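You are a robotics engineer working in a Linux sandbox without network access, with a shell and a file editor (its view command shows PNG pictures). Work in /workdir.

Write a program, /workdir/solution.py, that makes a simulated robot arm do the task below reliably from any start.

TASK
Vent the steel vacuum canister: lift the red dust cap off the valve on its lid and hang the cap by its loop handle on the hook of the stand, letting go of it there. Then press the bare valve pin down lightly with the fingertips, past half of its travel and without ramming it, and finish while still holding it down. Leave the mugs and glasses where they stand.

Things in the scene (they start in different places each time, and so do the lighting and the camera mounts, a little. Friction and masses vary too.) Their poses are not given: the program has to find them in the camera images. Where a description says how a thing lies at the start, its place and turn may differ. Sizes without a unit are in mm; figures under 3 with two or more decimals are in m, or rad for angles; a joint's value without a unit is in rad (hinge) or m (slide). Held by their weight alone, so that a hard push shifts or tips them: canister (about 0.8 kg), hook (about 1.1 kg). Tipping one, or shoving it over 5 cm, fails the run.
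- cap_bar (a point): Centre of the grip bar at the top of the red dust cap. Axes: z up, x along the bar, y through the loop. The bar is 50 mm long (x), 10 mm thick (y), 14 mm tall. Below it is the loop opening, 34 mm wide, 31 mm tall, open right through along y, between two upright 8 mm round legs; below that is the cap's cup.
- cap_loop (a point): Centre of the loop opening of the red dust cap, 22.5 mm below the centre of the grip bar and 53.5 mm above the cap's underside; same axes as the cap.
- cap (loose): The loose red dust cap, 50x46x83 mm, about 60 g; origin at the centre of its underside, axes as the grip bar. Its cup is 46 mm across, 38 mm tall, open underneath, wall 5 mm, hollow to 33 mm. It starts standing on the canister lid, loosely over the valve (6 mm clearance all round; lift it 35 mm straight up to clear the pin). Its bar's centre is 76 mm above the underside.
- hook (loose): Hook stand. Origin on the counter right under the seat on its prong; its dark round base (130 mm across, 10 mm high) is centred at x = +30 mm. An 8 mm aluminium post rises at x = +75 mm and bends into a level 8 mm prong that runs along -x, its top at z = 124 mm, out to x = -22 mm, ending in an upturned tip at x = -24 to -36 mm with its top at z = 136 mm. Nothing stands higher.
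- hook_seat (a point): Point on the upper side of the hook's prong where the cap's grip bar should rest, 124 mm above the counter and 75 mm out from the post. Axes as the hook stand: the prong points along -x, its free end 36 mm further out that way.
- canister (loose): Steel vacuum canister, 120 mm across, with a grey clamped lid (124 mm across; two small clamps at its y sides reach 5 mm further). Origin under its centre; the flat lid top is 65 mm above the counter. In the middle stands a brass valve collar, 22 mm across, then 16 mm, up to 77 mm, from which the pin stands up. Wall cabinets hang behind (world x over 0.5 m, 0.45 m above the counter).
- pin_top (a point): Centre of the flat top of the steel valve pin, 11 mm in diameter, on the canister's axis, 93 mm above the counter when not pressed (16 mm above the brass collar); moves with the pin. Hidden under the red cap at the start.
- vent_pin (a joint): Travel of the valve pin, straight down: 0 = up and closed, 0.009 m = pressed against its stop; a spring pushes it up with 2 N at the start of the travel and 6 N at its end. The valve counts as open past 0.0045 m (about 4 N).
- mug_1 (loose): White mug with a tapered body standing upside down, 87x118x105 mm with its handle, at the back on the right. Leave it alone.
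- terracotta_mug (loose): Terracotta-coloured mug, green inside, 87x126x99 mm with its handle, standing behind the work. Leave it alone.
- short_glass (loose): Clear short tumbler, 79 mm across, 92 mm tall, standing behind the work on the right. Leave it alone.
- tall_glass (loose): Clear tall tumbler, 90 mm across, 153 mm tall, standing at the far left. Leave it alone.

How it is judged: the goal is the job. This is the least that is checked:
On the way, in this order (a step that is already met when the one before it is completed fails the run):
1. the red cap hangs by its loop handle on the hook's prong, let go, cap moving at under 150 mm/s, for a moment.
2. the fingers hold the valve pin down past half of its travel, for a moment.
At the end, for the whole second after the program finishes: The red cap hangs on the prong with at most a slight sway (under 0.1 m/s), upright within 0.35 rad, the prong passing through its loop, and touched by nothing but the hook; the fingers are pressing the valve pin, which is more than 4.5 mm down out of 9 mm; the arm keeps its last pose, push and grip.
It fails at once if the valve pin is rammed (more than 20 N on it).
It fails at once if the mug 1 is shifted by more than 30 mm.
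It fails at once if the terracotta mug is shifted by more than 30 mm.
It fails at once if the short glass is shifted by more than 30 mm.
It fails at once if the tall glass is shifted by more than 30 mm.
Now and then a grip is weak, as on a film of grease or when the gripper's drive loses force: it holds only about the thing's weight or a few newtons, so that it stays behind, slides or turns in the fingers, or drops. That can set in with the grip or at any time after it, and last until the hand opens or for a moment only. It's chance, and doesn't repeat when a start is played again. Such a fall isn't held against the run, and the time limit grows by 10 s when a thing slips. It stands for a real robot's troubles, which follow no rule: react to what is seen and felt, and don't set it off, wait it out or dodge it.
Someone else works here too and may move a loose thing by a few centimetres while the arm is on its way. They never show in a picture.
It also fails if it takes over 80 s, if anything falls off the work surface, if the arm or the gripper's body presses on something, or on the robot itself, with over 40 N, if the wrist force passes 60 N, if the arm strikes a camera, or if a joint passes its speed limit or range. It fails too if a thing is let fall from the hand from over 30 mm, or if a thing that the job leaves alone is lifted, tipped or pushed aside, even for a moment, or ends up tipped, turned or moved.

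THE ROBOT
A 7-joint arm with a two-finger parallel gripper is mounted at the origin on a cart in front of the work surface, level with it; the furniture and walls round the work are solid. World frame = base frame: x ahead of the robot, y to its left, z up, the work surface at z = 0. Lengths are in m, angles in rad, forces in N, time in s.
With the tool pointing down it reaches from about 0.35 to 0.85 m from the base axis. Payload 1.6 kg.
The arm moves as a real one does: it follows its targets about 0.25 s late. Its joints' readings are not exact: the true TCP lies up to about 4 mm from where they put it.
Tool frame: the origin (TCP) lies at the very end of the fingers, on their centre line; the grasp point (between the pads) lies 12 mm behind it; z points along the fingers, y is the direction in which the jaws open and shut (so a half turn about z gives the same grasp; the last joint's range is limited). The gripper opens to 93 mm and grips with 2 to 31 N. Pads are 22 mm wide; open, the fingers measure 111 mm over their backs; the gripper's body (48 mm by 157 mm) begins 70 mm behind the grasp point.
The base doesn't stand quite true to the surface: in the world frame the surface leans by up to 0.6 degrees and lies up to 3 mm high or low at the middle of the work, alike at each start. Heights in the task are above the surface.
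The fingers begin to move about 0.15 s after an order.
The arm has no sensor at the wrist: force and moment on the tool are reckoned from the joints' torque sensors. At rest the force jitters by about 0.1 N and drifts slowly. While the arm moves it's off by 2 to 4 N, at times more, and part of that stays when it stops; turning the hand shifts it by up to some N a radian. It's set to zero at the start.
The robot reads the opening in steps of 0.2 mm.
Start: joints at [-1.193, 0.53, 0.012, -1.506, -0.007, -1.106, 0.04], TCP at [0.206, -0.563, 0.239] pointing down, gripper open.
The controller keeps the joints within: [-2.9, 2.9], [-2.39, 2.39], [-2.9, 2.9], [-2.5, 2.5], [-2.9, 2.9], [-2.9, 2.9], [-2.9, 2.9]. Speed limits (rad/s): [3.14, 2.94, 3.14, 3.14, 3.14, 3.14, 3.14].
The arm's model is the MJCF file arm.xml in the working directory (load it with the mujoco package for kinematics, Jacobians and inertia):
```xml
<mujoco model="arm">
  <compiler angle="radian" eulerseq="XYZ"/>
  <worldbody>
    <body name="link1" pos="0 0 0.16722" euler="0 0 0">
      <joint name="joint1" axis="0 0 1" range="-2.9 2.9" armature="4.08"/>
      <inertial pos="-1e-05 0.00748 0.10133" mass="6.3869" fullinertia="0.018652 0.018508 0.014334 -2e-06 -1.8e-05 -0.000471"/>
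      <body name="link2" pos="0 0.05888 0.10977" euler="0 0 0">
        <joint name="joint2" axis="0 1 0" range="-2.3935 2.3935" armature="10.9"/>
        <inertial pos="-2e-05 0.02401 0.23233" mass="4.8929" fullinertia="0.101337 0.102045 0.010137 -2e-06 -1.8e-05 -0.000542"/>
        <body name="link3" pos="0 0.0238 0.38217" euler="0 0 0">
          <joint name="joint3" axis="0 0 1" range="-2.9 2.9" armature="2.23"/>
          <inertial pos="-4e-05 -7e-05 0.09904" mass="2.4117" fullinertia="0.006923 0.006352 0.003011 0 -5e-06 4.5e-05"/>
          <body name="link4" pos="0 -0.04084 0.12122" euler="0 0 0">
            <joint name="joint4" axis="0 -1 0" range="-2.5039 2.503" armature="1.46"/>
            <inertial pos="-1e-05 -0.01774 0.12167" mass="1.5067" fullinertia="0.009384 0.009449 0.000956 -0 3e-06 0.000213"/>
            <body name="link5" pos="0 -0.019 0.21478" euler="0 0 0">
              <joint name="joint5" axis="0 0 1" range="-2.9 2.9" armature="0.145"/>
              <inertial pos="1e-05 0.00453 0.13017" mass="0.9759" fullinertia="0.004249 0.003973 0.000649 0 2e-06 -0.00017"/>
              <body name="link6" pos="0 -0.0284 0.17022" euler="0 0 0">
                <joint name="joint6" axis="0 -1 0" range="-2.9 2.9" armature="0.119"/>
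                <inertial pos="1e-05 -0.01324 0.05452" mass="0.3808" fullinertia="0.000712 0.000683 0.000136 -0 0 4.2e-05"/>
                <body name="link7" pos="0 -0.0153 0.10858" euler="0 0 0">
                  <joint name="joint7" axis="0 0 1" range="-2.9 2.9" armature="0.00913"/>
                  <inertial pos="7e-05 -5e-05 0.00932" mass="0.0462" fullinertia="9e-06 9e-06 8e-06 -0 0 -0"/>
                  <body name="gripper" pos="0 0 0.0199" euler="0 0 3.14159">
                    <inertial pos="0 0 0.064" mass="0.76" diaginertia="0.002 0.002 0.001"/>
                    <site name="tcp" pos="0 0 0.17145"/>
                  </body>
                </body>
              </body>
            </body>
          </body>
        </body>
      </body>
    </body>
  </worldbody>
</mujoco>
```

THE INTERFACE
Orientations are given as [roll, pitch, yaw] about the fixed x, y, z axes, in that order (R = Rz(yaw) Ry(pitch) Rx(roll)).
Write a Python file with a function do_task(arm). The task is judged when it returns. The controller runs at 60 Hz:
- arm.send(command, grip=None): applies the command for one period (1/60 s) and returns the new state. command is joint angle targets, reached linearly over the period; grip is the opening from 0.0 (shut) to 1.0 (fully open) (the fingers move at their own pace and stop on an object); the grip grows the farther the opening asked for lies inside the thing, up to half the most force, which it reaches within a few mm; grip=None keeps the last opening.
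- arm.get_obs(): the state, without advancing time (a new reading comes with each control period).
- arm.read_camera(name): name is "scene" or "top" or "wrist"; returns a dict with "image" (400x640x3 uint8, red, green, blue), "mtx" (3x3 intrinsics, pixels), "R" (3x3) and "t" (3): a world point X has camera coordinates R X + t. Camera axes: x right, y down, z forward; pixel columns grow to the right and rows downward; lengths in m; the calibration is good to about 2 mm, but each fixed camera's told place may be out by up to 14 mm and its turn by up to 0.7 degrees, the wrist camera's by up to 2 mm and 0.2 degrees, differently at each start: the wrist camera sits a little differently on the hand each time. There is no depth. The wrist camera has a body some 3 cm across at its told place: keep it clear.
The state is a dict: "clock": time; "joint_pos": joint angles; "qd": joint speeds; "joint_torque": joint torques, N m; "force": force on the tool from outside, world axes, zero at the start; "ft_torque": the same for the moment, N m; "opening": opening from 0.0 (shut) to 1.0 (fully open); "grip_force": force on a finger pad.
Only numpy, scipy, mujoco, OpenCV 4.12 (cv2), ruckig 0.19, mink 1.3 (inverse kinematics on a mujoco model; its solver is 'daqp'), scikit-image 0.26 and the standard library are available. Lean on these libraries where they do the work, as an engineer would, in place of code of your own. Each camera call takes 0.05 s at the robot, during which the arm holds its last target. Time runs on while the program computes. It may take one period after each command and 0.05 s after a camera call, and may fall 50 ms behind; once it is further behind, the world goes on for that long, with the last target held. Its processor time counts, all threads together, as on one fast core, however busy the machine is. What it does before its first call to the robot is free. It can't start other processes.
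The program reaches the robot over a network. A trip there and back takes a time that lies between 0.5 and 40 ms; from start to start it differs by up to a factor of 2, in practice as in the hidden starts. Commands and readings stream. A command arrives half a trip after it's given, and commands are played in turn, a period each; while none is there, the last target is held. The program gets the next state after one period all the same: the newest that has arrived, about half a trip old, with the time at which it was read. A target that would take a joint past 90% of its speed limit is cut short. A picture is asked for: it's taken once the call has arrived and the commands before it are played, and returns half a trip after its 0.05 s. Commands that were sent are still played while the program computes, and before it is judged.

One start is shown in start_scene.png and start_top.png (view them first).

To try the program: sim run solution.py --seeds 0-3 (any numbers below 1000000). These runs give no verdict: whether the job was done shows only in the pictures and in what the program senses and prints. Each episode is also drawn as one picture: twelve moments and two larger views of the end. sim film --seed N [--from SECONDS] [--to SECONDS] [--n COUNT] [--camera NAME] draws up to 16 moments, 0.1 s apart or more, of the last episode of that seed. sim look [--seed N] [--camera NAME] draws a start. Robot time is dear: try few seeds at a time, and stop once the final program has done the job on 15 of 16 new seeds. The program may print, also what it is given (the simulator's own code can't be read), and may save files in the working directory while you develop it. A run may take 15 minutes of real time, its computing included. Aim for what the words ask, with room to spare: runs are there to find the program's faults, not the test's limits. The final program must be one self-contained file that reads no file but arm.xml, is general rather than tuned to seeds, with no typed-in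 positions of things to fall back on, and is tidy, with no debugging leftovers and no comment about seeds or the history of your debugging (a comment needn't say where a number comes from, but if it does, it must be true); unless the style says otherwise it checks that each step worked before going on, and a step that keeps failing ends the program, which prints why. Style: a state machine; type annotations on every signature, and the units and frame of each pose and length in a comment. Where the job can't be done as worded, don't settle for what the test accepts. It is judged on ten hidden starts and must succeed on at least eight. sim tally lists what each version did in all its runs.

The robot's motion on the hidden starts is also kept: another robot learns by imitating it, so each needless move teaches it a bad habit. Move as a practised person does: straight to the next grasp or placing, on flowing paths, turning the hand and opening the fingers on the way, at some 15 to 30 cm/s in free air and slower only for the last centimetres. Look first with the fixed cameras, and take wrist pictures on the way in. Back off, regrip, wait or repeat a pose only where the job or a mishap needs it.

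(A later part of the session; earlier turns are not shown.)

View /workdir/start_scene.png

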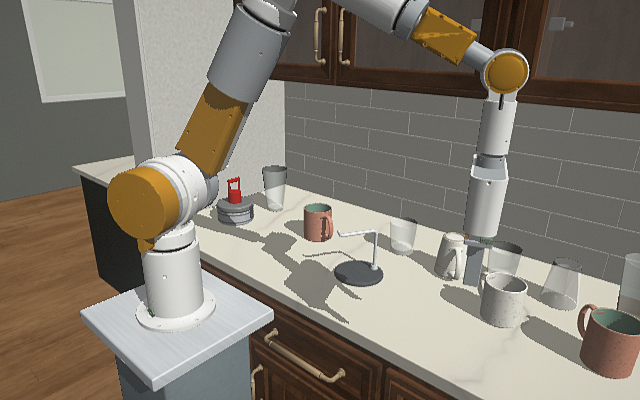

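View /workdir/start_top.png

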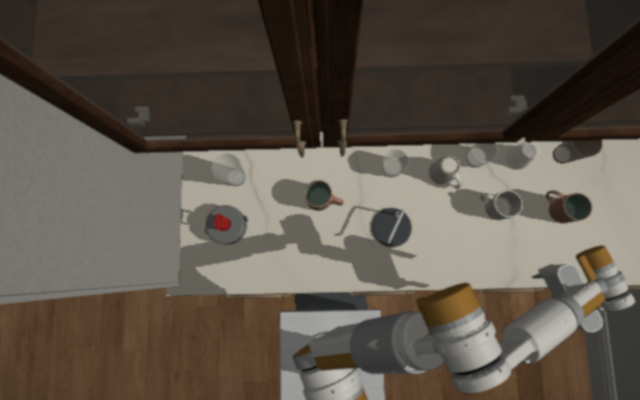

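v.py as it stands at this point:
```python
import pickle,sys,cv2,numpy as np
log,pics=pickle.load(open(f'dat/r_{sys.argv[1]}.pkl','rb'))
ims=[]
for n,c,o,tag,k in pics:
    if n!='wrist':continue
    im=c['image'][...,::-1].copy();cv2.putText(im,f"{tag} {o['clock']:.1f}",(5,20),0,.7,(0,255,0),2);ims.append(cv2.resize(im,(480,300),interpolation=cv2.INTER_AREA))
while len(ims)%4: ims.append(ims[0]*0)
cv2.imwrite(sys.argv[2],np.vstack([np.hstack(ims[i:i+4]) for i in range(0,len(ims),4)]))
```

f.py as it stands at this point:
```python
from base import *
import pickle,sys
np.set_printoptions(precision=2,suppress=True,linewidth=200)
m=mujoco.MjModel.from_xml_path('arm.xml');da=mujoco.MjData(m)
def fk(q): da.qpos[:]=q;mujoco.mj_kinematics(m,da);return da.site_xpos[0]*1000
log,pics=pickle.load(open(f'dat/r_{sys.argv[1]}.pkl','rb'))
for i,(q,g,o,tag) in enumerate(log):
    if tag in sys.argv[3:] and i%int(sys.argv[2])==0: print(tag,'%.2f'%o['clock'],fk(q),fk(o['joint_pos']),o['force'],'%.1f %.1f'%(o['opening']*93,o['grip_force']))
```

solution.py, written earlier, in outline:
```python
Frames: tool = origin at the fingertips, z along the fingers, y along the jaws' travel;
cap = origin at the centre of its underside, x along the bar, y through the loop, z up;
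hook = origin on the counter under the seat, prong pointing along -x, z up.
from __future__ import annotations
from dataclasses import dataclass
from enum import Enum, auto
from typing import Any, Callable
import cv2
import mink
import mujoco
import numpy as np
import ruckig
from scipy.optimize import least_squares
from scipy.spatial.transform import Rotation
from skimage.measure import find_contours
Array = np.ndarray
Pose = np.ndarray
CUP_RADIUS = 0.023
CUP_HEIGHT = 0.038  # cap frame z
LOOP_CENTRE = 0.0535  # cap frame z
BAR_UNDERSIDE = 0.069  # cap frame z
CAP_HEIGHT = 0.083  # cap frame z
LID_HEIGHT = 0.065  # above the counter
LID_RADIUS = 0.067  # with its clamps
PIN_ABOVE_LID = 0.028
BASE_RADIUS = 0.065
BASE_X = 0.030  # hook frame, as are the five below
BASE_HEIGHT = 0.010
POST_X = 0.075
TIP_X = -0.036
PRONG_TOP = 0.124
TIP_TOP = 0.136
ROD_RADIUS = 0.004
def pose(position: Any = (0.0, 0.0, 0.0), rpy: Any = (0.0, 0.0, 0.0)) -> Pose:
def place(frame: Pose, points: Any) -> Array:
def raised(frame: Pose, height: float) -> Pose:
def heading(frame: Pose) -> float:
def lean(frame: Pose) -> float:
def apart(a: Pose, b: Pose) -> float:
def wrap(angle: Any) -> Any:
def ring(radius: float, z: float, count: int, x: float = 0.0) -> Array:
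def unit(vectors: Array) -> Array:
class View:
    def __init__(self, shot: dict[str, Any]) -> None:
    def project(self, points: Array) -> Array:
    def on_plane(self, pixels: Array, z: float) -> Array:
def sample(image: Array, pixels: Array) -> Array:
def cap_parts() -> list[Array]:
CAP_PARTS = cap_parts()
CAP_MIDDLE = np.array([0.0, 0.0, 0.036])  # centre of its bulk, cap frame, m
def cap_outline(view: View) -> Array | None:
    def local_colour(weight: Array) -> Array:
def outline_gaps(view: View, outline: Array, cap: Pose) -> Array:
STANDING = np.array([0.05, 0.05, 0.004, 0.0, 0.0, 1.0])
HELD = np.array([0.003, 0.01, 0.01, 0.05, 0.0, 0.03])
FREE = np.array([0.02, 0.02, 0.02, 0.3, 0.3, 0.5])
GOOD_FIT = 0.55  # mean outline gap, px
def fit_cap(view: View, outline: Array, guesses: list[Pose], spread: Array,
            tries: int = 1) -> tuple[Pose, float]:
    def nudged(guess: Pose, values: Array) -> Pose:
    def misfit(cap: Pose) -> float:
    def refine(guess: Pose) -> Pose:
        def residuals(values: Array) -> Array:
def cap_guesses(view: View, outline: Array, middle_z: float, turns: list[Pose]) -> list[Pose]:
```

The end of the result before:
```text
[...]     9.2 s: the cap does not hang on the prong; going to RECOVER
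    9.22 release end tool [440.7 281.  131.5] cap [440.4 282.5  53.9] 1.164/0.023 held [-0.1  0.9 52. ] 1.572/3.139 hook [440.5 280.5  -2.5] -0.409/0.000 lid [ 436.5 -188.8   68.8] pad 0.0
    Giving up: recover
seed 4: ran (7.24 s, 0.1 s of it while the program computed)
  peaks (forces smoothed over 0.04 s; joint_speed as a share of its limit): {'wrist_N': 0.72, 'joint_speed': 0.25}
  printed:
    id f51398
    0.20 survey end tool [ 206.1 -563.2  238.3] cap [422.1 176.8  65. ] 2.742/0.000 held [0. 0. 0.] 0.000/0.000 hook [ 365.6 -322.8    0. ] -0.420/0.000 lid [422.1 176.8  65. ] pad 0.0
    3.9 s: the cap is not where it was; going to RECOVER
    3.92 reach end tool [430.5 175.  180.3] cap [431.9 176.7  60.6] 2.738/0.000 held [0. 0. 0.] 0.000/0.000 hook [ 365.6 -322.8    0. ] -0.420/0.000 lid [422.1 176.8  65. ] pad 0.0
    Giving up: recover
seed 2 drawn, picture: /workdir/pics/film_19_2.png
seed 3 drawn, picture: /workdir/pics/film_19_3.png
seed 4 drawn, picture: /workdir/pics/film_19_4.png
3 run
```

```bash
cd /workdir; cat > t7.py <<'E'
from solution import *
import pickle,sys
np.set_printoptions(precision=1,suppress=True,linewidth=200)
ims=[]
for a in sys.argv[1:]:
    nm,ks=a.split(':');log,pics=pickle.load(open(f'dat/r_{nm}.pkl','rb'))
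    for k in map(int,ks.split(',')):
        n,sh,o,tag,_=pics[k];v=View(sh);p=cap_outline(v)
        if p is None: print(a,k,None);ims.append(cv2.resize(sh['image'][...,::-1],(480,420)));continue
        T,e=see_standing_cap(v,p,.062);print(nm,k,tag,T[:3,3]*1000,e)
        u0=np.clip((p.mean(0)-[80,70]).astype(int),0,[480,260]);im=sh['image'][u0[1]:u0[1]+140,u0[0]:u0[0]+160,::-1];im=cv2.resize(im,None,fx=3,fy=3,interpolation=cv2.INTER_NEAREST)
        for part in CAP_PARTS: cv2.polylines(im,[cv2.convexHull(((v.project(place(T,part))-u0+.5)*3).astype(np.int32))],True,(0,255,0))
        for q in p: cv2.circle(im,tuple(((q-u0+.5)*3).astype(int)),1,(255,255,0),-1)
        ims.append(im);print(sh['image'][int(p.mean(0)[1]),int(p.mean(0)[0])],sh['image'][int(p[:,1].min()+4),int(p[p[:,1].argmin(),0])])
while len(ims)%4: ims.append(ims[0]*0)
cv2.imwrite('a.png',np.vstack([np.hstack(ims[i:i+4]) for i in range(0,len(ims),4)]))
E
python t7.py f51398:3,4,5,6 94dac3:-7,-5 398153:-7 3036b0:4; python v.py 398153 b.png
```

View /workdir/a.png

View /workdir/b.png

```text
f51398 3 reach [431.9 176.7  60.6] 0.5415081618273362
[90 19 18] [143  36  34]
f51398 4 reach [430.9 175.4  59.2] 0.6645537547374979
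[77 21 21] [83 22 22]
f51398 5 reach [430.1 174.6  58.5] 2.147208316502501
[73 20 19] [44 16 17]
f51398 6 recover [430.3 174.7  58.9] 1.781530090213893
[73 19 19] [43 15 16]
94dac3 -7 release [ 389.6 -222.7   56.7] 5.1406063900835495
[67 68 70] [38  5  4]
94dac3 -5 recover [ 389.4 -222.4   55.1] 4.487347818901389
[64 65 66] [35  4  4]
398153 -7 release [440.  281.5  53.2] 5.032110763008938
[54 55 55] [50 21 20]
3036b0 4 cap [ 462.  -212.2   61.5] 1.0559123342906298
[144  35  32] [68 28 26]
```

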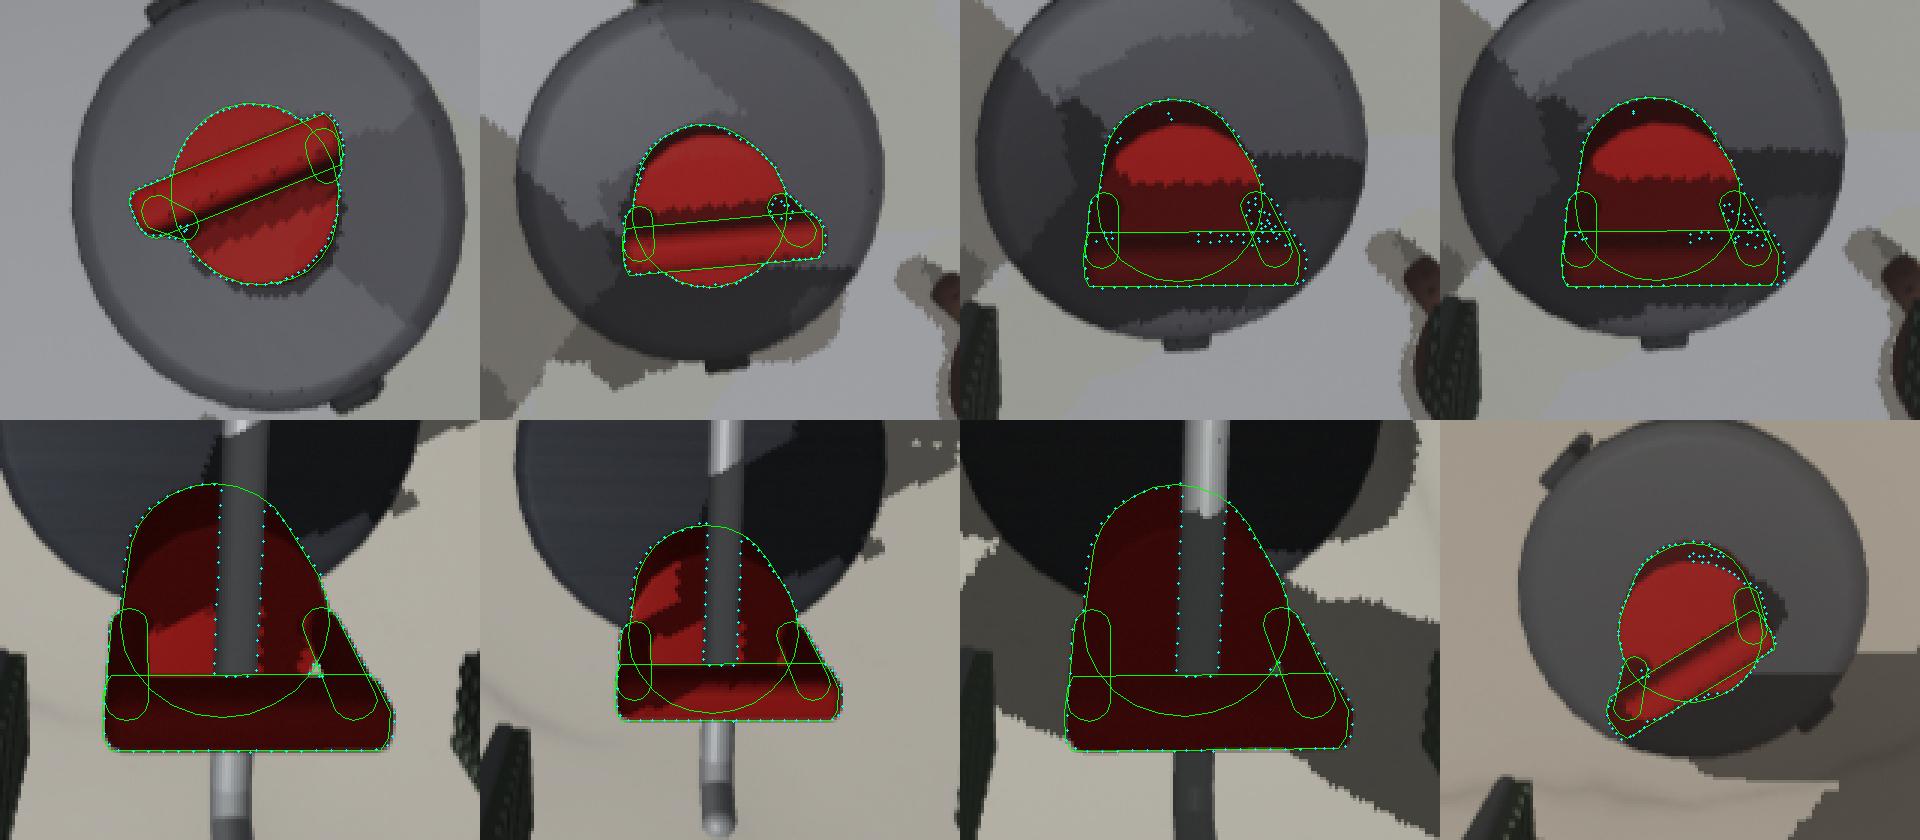

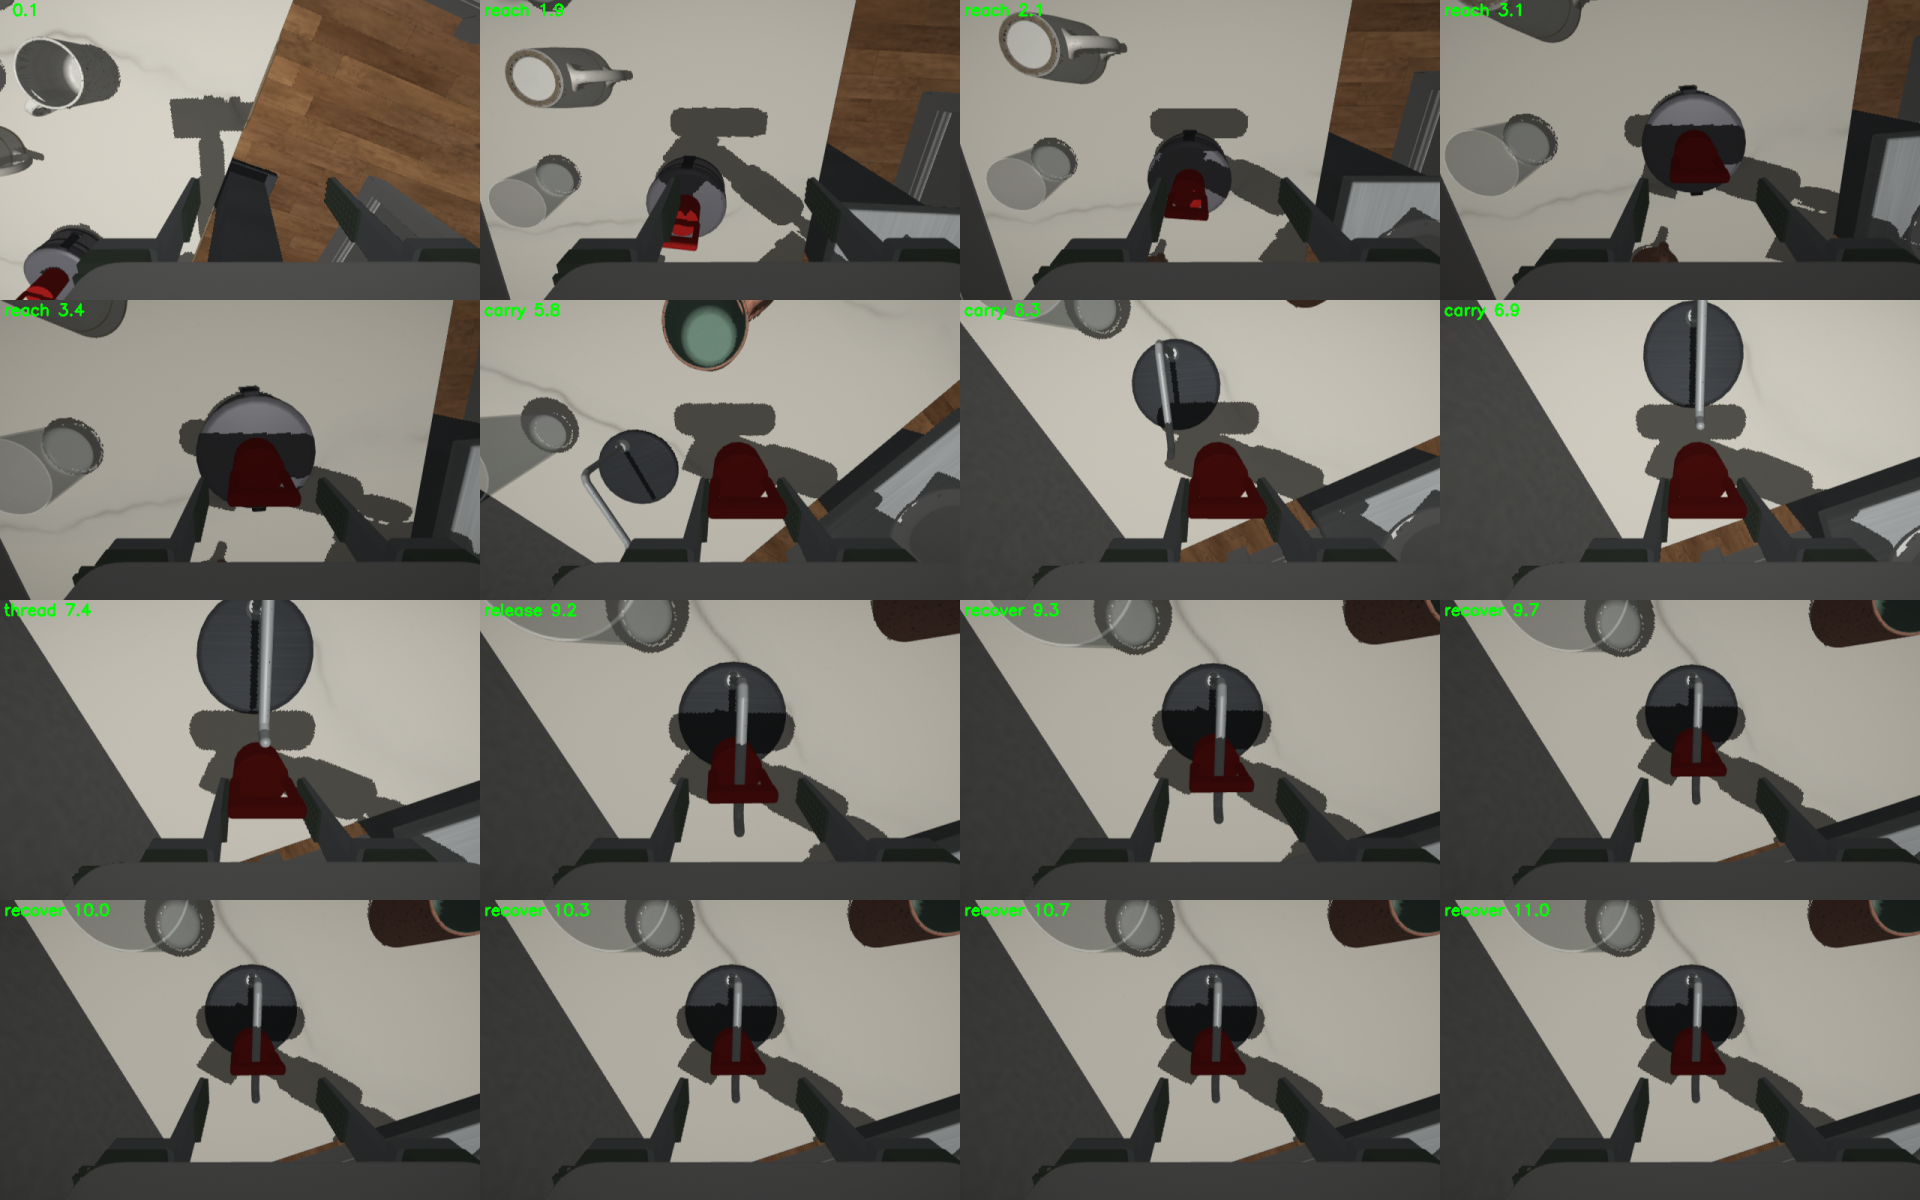

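```bash
cd /workdir; python f.py 398153 3 grip thread release | cut -c1-110; cat > t8.py <<'E'
import pickle,cv2,numpy as np
ims=[]
def tr(im):
    im=im.astype(np.float32);r,g,b=cv2.split(im)
    return r,g,b
for nm,k in(('f51398',5),('f227d5',7),('3036b0',6),('3036b0',13),('398153',5),('f227d5',13)):
    log,pics=pickle.load(open(f'dat/r_{nm}.pkl','rb'));ims.append(pics[k][1]['image'])
for s in(0,4,6,7,10): 
    d=pickle.load(open(f'dat/s{s}.pkl','rb'));ims.append(d['scene']['image'])
ims.append(d['wrist']['image'])
out=[]
for im in ims:
    r,g,b=tr(im);ex=r-g
    hue=np.abs(g-b)<.12*ex+2
    strong=(ex>.55*r+3)&hue
    weak=(ex>.35*r+3)&hue
    o=im[...,::-1].copy();o[weak]=(255,0,0);o[strong]=(0,255,0);out.append(o)
cv2.imwrite('a.png',np.vstack([np.hstack(out[i:i+3]) for i in range(0,12,3)]))
E
python t8.py
```

View /workdir/a.png

```text
grip 3.42 [ 436.52 -188.72  118.71] [ 436.42 -187.63  124.39] [-0.94 -2.26 -1.5 ] 80.0 0.0
grip 3.48 [ 436.52 -188.78  118.79] [ 436.36 -187.7   122.11] [-0.12 -2.13 -1.12] 80.0 0.0
grip 3.52 [ 436.52 -188.78  118.79] [ 436.48 -187.87  120.81] [ 0.06 -2.36 -1.  ] 80.0 0.0
grip 3.58 [ 436.52 -188.78  118.79] [ 436.66 -188.09  120.23] [-0.37 -1.9  -0.87] 78.8 0.0
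grip 3.62 [ 436.52 -188.78  118.79] [ 436.83 -188.33  120.04] [-0.49 -2.06 -1.25] 69.8 0.0
grip 3.67 [ 436.52 -188.78  118.79] [ 436.94 -188.52  119.97] [-0.88 -2.09 -1.39] 57.0 0.0
grip 3.73 [ 436.52 -188.78  118.79] [ 436.98 -188.66  119.93] [-0.95 -1.64  0.38] 49.5 15.5
grip 3.77 [ 436.52 -188.78  119.08] [ 436.99 -188.73  119.9 ] [-1.   -1.02  2.35] 49.5 15.5
grip 3.83 [ 436.52 -188.78  120.37] [ 437.   -188.77  119.88] [-1.09 -0.48  4.53] 49.5 15.5
grip 3.88 [ 436.52 -188.78  123.41] [ 437.01 -188.78  119.86] [-1.14 -0.21  5.79] 49.5 15.5
grip 3.92 [ 436.52 -188.78  128.66] [ 437.01 -188.78  119.86] [-1.1  -0.14  5.78] 49.5 15.5
grip 3.98 [ 436.52 -188.78  136.07] [ 436.95 -188.77  119.92] [-0.07 -0.88  1.32] 49.5 15.5
grip 4.03 [ 436.52 -188.78  145.07] [ 436.11 -188.5   120.38] [-0.21 -1.51 -2.86] 49.5 15.5
grip 4.08 [ 436.52 -188.78  154.9 ] [ 434.93 -188.15  122.03] [-1.29 -1.8  -2.92] 49.5 15.5
grip 4.12 [ 436.52 -188.78  164.85] [ 434.49 -188.05  125.62] [-1.02 -2.31 -3.55] 49.5 15.5
thread 6.92 [374.05 312.03 126.02] [374.77 311.2  156.89] [-2.74  0.13 -1.81] 49.5 15.5
thread 6.97 [373.37 311.97 122.97] [374.65 311.19 149.1 ] [-2.3  -0.59 -1.29] 49.5 15.5
thread 7.03 [373.04 311.71 122.06] [374.24 310.87 142.01] [-2.08 -1.54 -1.33] 49.5 15.5
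thread 7.08 [374.3  310.97 121.83] [373.96 310.73 136.03] [-2.15 -1.82 -0.85] 49.5 15.5
thread 7.12 [377.46 309.57 121.82] [373.71 310.78 131.32] [-1.6  -2.27 -2.11] 49.5 15.5
thread 7.17 [381.67 307.72 121.82] [373.48 310.83 127.94] [-1.56 -1.48 -1.91] 49.5 15.5
thread 7.22 [386.23 305.72 121.82] [373.59 310.86 125.81] [-0.79 -0.72 -1.81] 49.5 15.5
thread 7.28 [390.81 303.71 121.82] [374.45 310.75 124.63] [-1.43 -0.84 -1.46] 49.5 15.5
thread 7.39 [399.97 299.67 121.83] [380.09 308.08 123.31] [-3.67 -0.59 -2.53] 49.5 15.5
thread 7.44 [406.21 296.73 121.91] [384.53 306.63 123.13] [-3.8  -0.65 -3.21] 49.5 15.5
thread 7.49 [410.88 294.51 121.98] [388.9  304.97 122.91] [-2.94 -1.14 -3.43] 49.5 15.5
thread 7.54 [415.48 292.47 121.98] [393.07 303.06 122.63] [-2.2  -0.13 -2.88] 49.5 15.5
thread 7.59 [420.05 290.46 121.98] [397.4  300.94 122.39] [-1.74 -1.1  -2.36] 49.5 15.5
thread 7.64 [424.63 288.45 121.98] [401.88 298.78 122.22] [-2.07 -0.47 -2.65] 49.5 15.5
thread 7.69 [429.21 286.44 121.98] [406.43 296.65 122.14] [-1.63  0.14 -1.92] 49.5 15.5
thread 7.74 [433.67 284.48 121.98] [411.   294.56 122.1 ] [-2.29 -0.33 -2.51] 49.5 15.5
thread 7.79 [437.45 282.82 121.95] [415.58 292.52 122.09] [-2.65  0.5  -2.7 ] 49.5 15.5
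thread 7.84 [439.87 281.76 121.41] [420.16 290.48 122.07] [-2.16  0.02 -2.87] 49.5 15.5
thread 7.89 [440.85 281.33 119.76] [424.66 288.51 122.06] [-2.19 -0.36 -2.76] 49.5 15.5
thread 7.94 [441.03 281.25 117.38] [428.94 286.66 121.98] [-1.58 -0.21 -2.15] 49.5 15.5
thread 7.99 [441.03 281.25 114.88] [432.73 285.09 121.73] [-2.64  0.45 -2.54] 49.5 15.5
thread 8.04 [441.03 281.25 112.38] [435.67 283.86 121.09] [-1.8   0.08 -1.56] 49.5 15.5
thread 8.09 [441.03 281.25 109.89] [437.44 282.83 119.97] [-2.38 -0.34 -1.66] 49.5 15.5
thread 8.14 [441.03 281.25 107.78] [438.61 282.17 118.35] [-2.57 -0.5  -2.07] 49.5 15.5
thread 8.19 [441.03 281.25 106.69] [439.41 281.87 116.45] [-2.21 -1.33 -2.31] 49.5 15.5
thread 8.24 [441.03 281.25 106.49] [440.19 281.9  114.49] [-2.11 -0.9  -2.35] 49.5 15.5
thread 8.29 [441.03 281.25 106.48] [440.78 282.02 112.5 ] [-1.63 -0.68 -2.11] 49.5 15.5
thread 8.34 [441.03 281.25 106.48] [440.94 281.92 110.59] [-1.77 -1.25 -1.82] 49.5 15.5
thread 8.39 [441.03 281.25 106.48] [440.84 281.7  109.04] [-1.48 -1.35 -2.05] 49.5 15.5
release 8.44 [441.03 281.25 106.48] [440.75 281.52 107.99] [-1.64 -1.16 -2.12] 49.5 15.5
release 8.49 [441.03 281.25 106.48] [440.77 281.43 107.41] [-1.94 -1.04 -2.32] 49.5 15.5
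release 8.54 [441.03 281.25 106.48] [440.87 281.43 107.17] [-1.88 -0.97 -2.38] 49.5 15.5
release 8.59 [441.03 281.25 106.48] [441.01 281.45 107.09] [-1.72 -0.73 -2.56] 49.5 15.5
release 8.64 [441.03 281.25 106.48] [441.14 281.48 107.09] [-1.81 -0.65 -1.9 ] 56.0 0.0
release 8.69 [441.03 281.25 106.49] [441.24 281.49 107.09] [-1.88 -0.62 -1.78] 68.1 0.0
release 8.74 [441.03 281.25 106.78] [441.29 281.48 107.07] [-1.93 -0.38 -1.76] 75.8 0.0
release 8.79 [441.03 281.25 108.07] [441.26 281.44 106.99] [-1.89 -0.41 -1.78] 78.5 0.0
release 8.84 [441.03 281.25 111.11] [441.2  281.35 106.88] [-1.89 -0.39 -1.89] 79.5 0.0
release 8.89 [441.03 281.25 116.36] [441.2  281.33 106.86] [-1.81 -0.3  -1.87] 79.8 0.0
release 8.94 [441.03 281.25 123.61] [441.01 281.18 106.92] [-1.38 -0.08 -2.12] 80.0 0.0
release 8.99 [441.03 281.25 132.18] [440.27 280.65 107.51] [-1.04 -0.21 -2.72] 80.0 0.0
release 9.04 [441.03 281.25 141.31] [439.62 280.19 109.43] [-1.34 -0.02 -3.82] 80.0 0.0
release 9.09 [441.03 281.25 150.24] [439.51 280.07 113.23] [-1.88  0.09 -4.09] 80.0 0.0
release 9.14 [441.03 281.25 160.57] [439.8  280.3  118.91] [-1.77 -0.61 -3.03] 80.0 0.0
```

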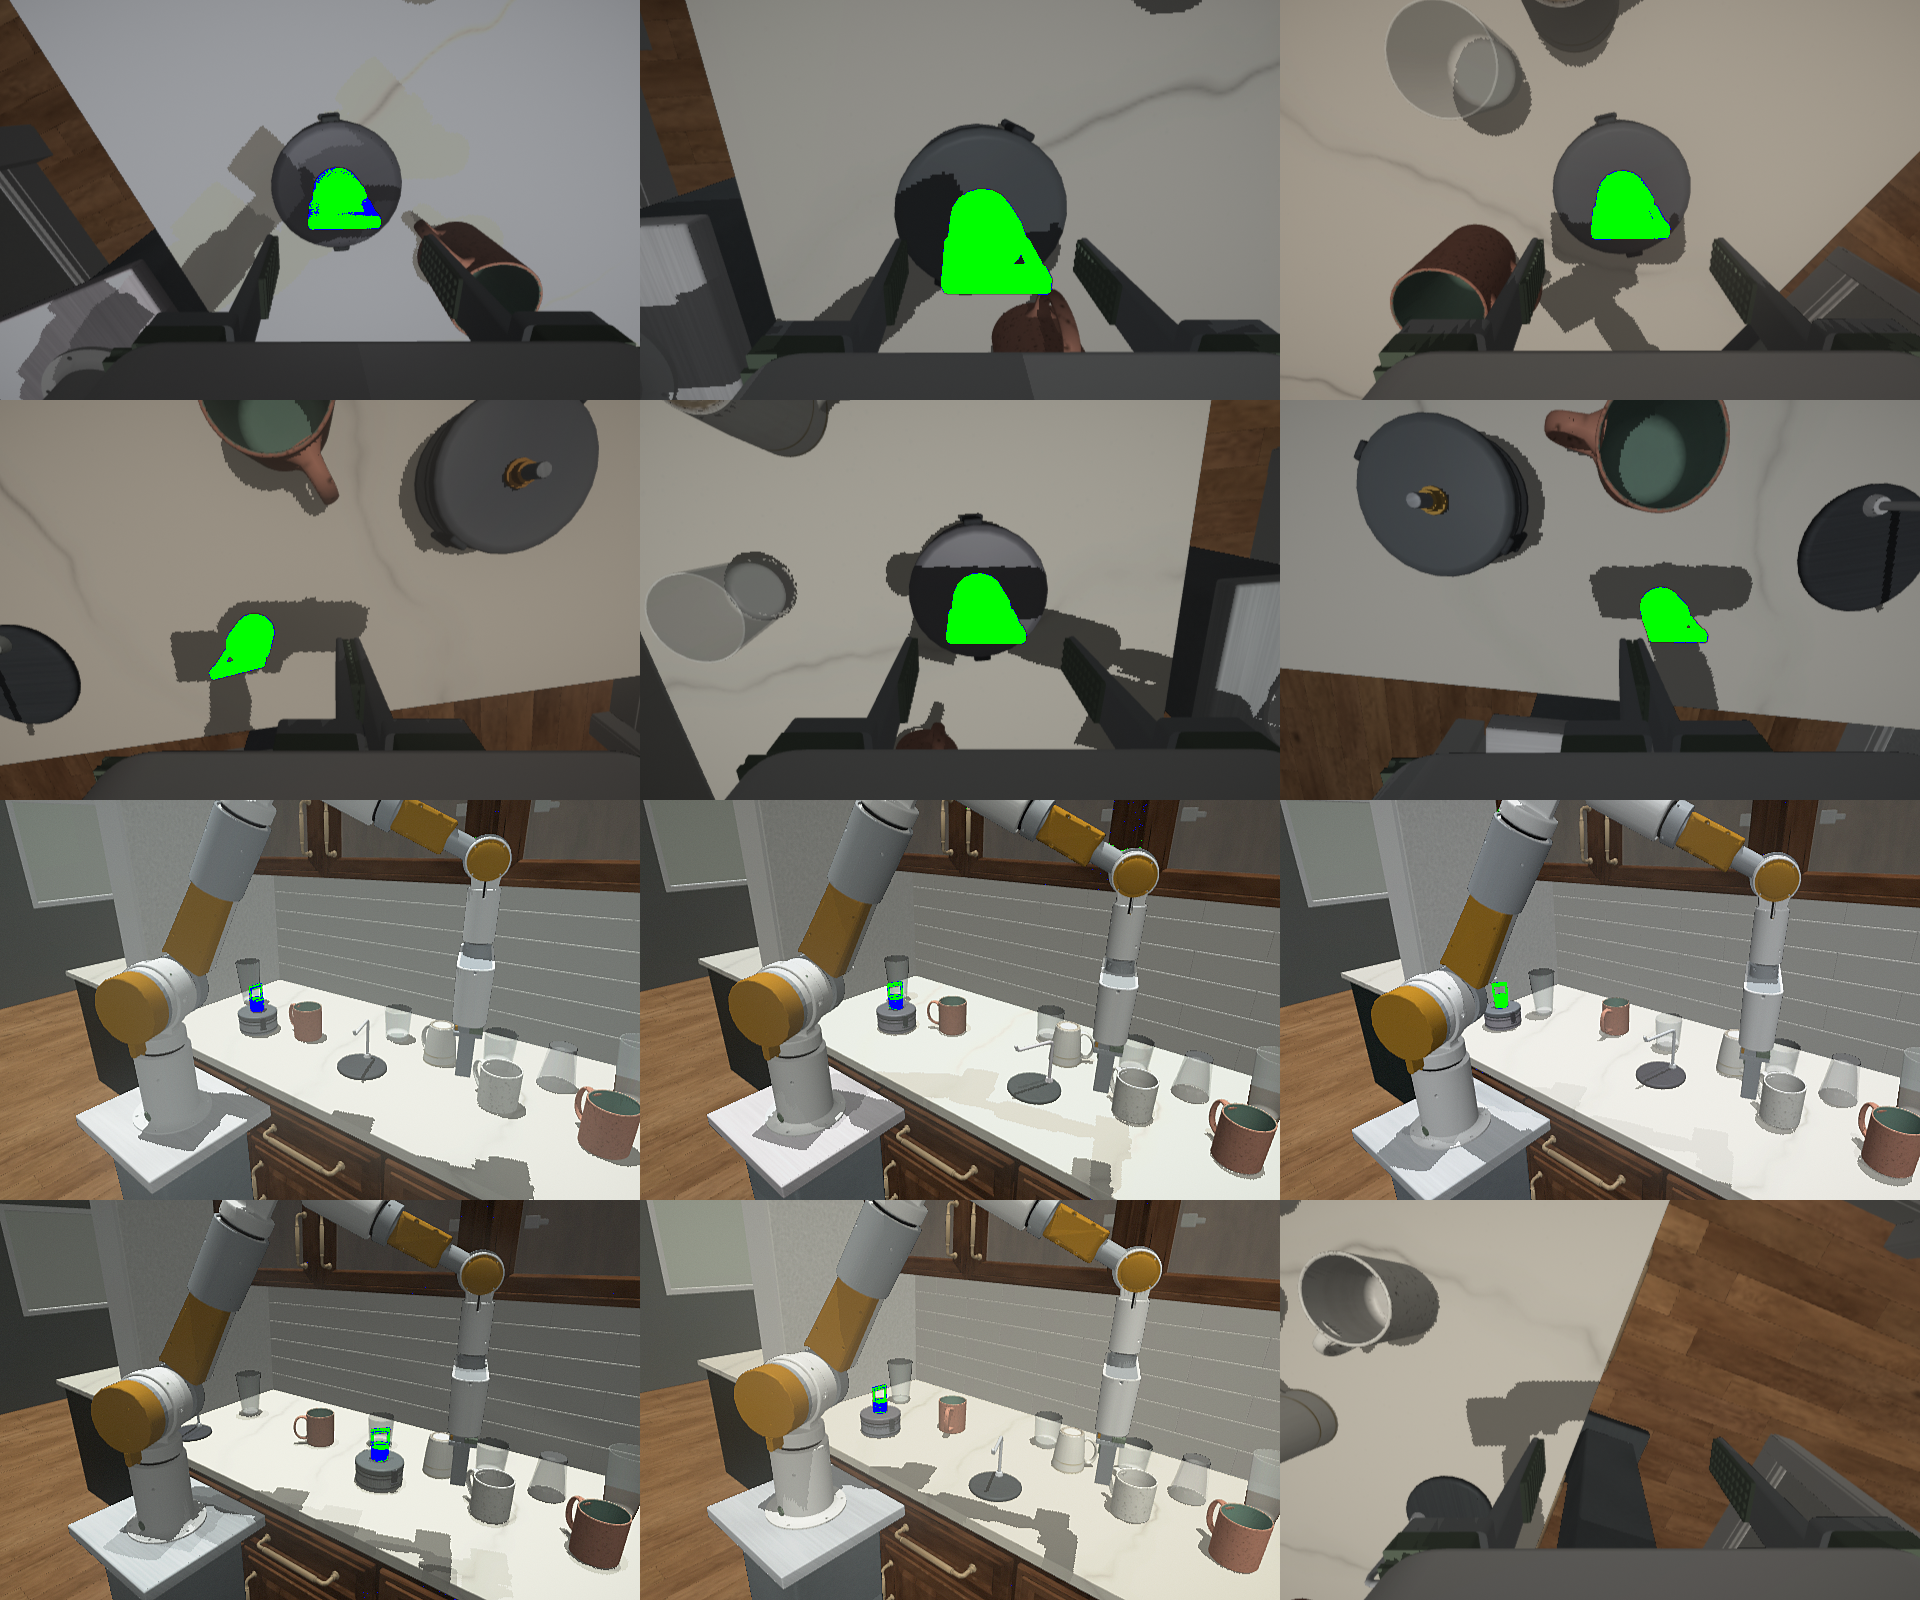

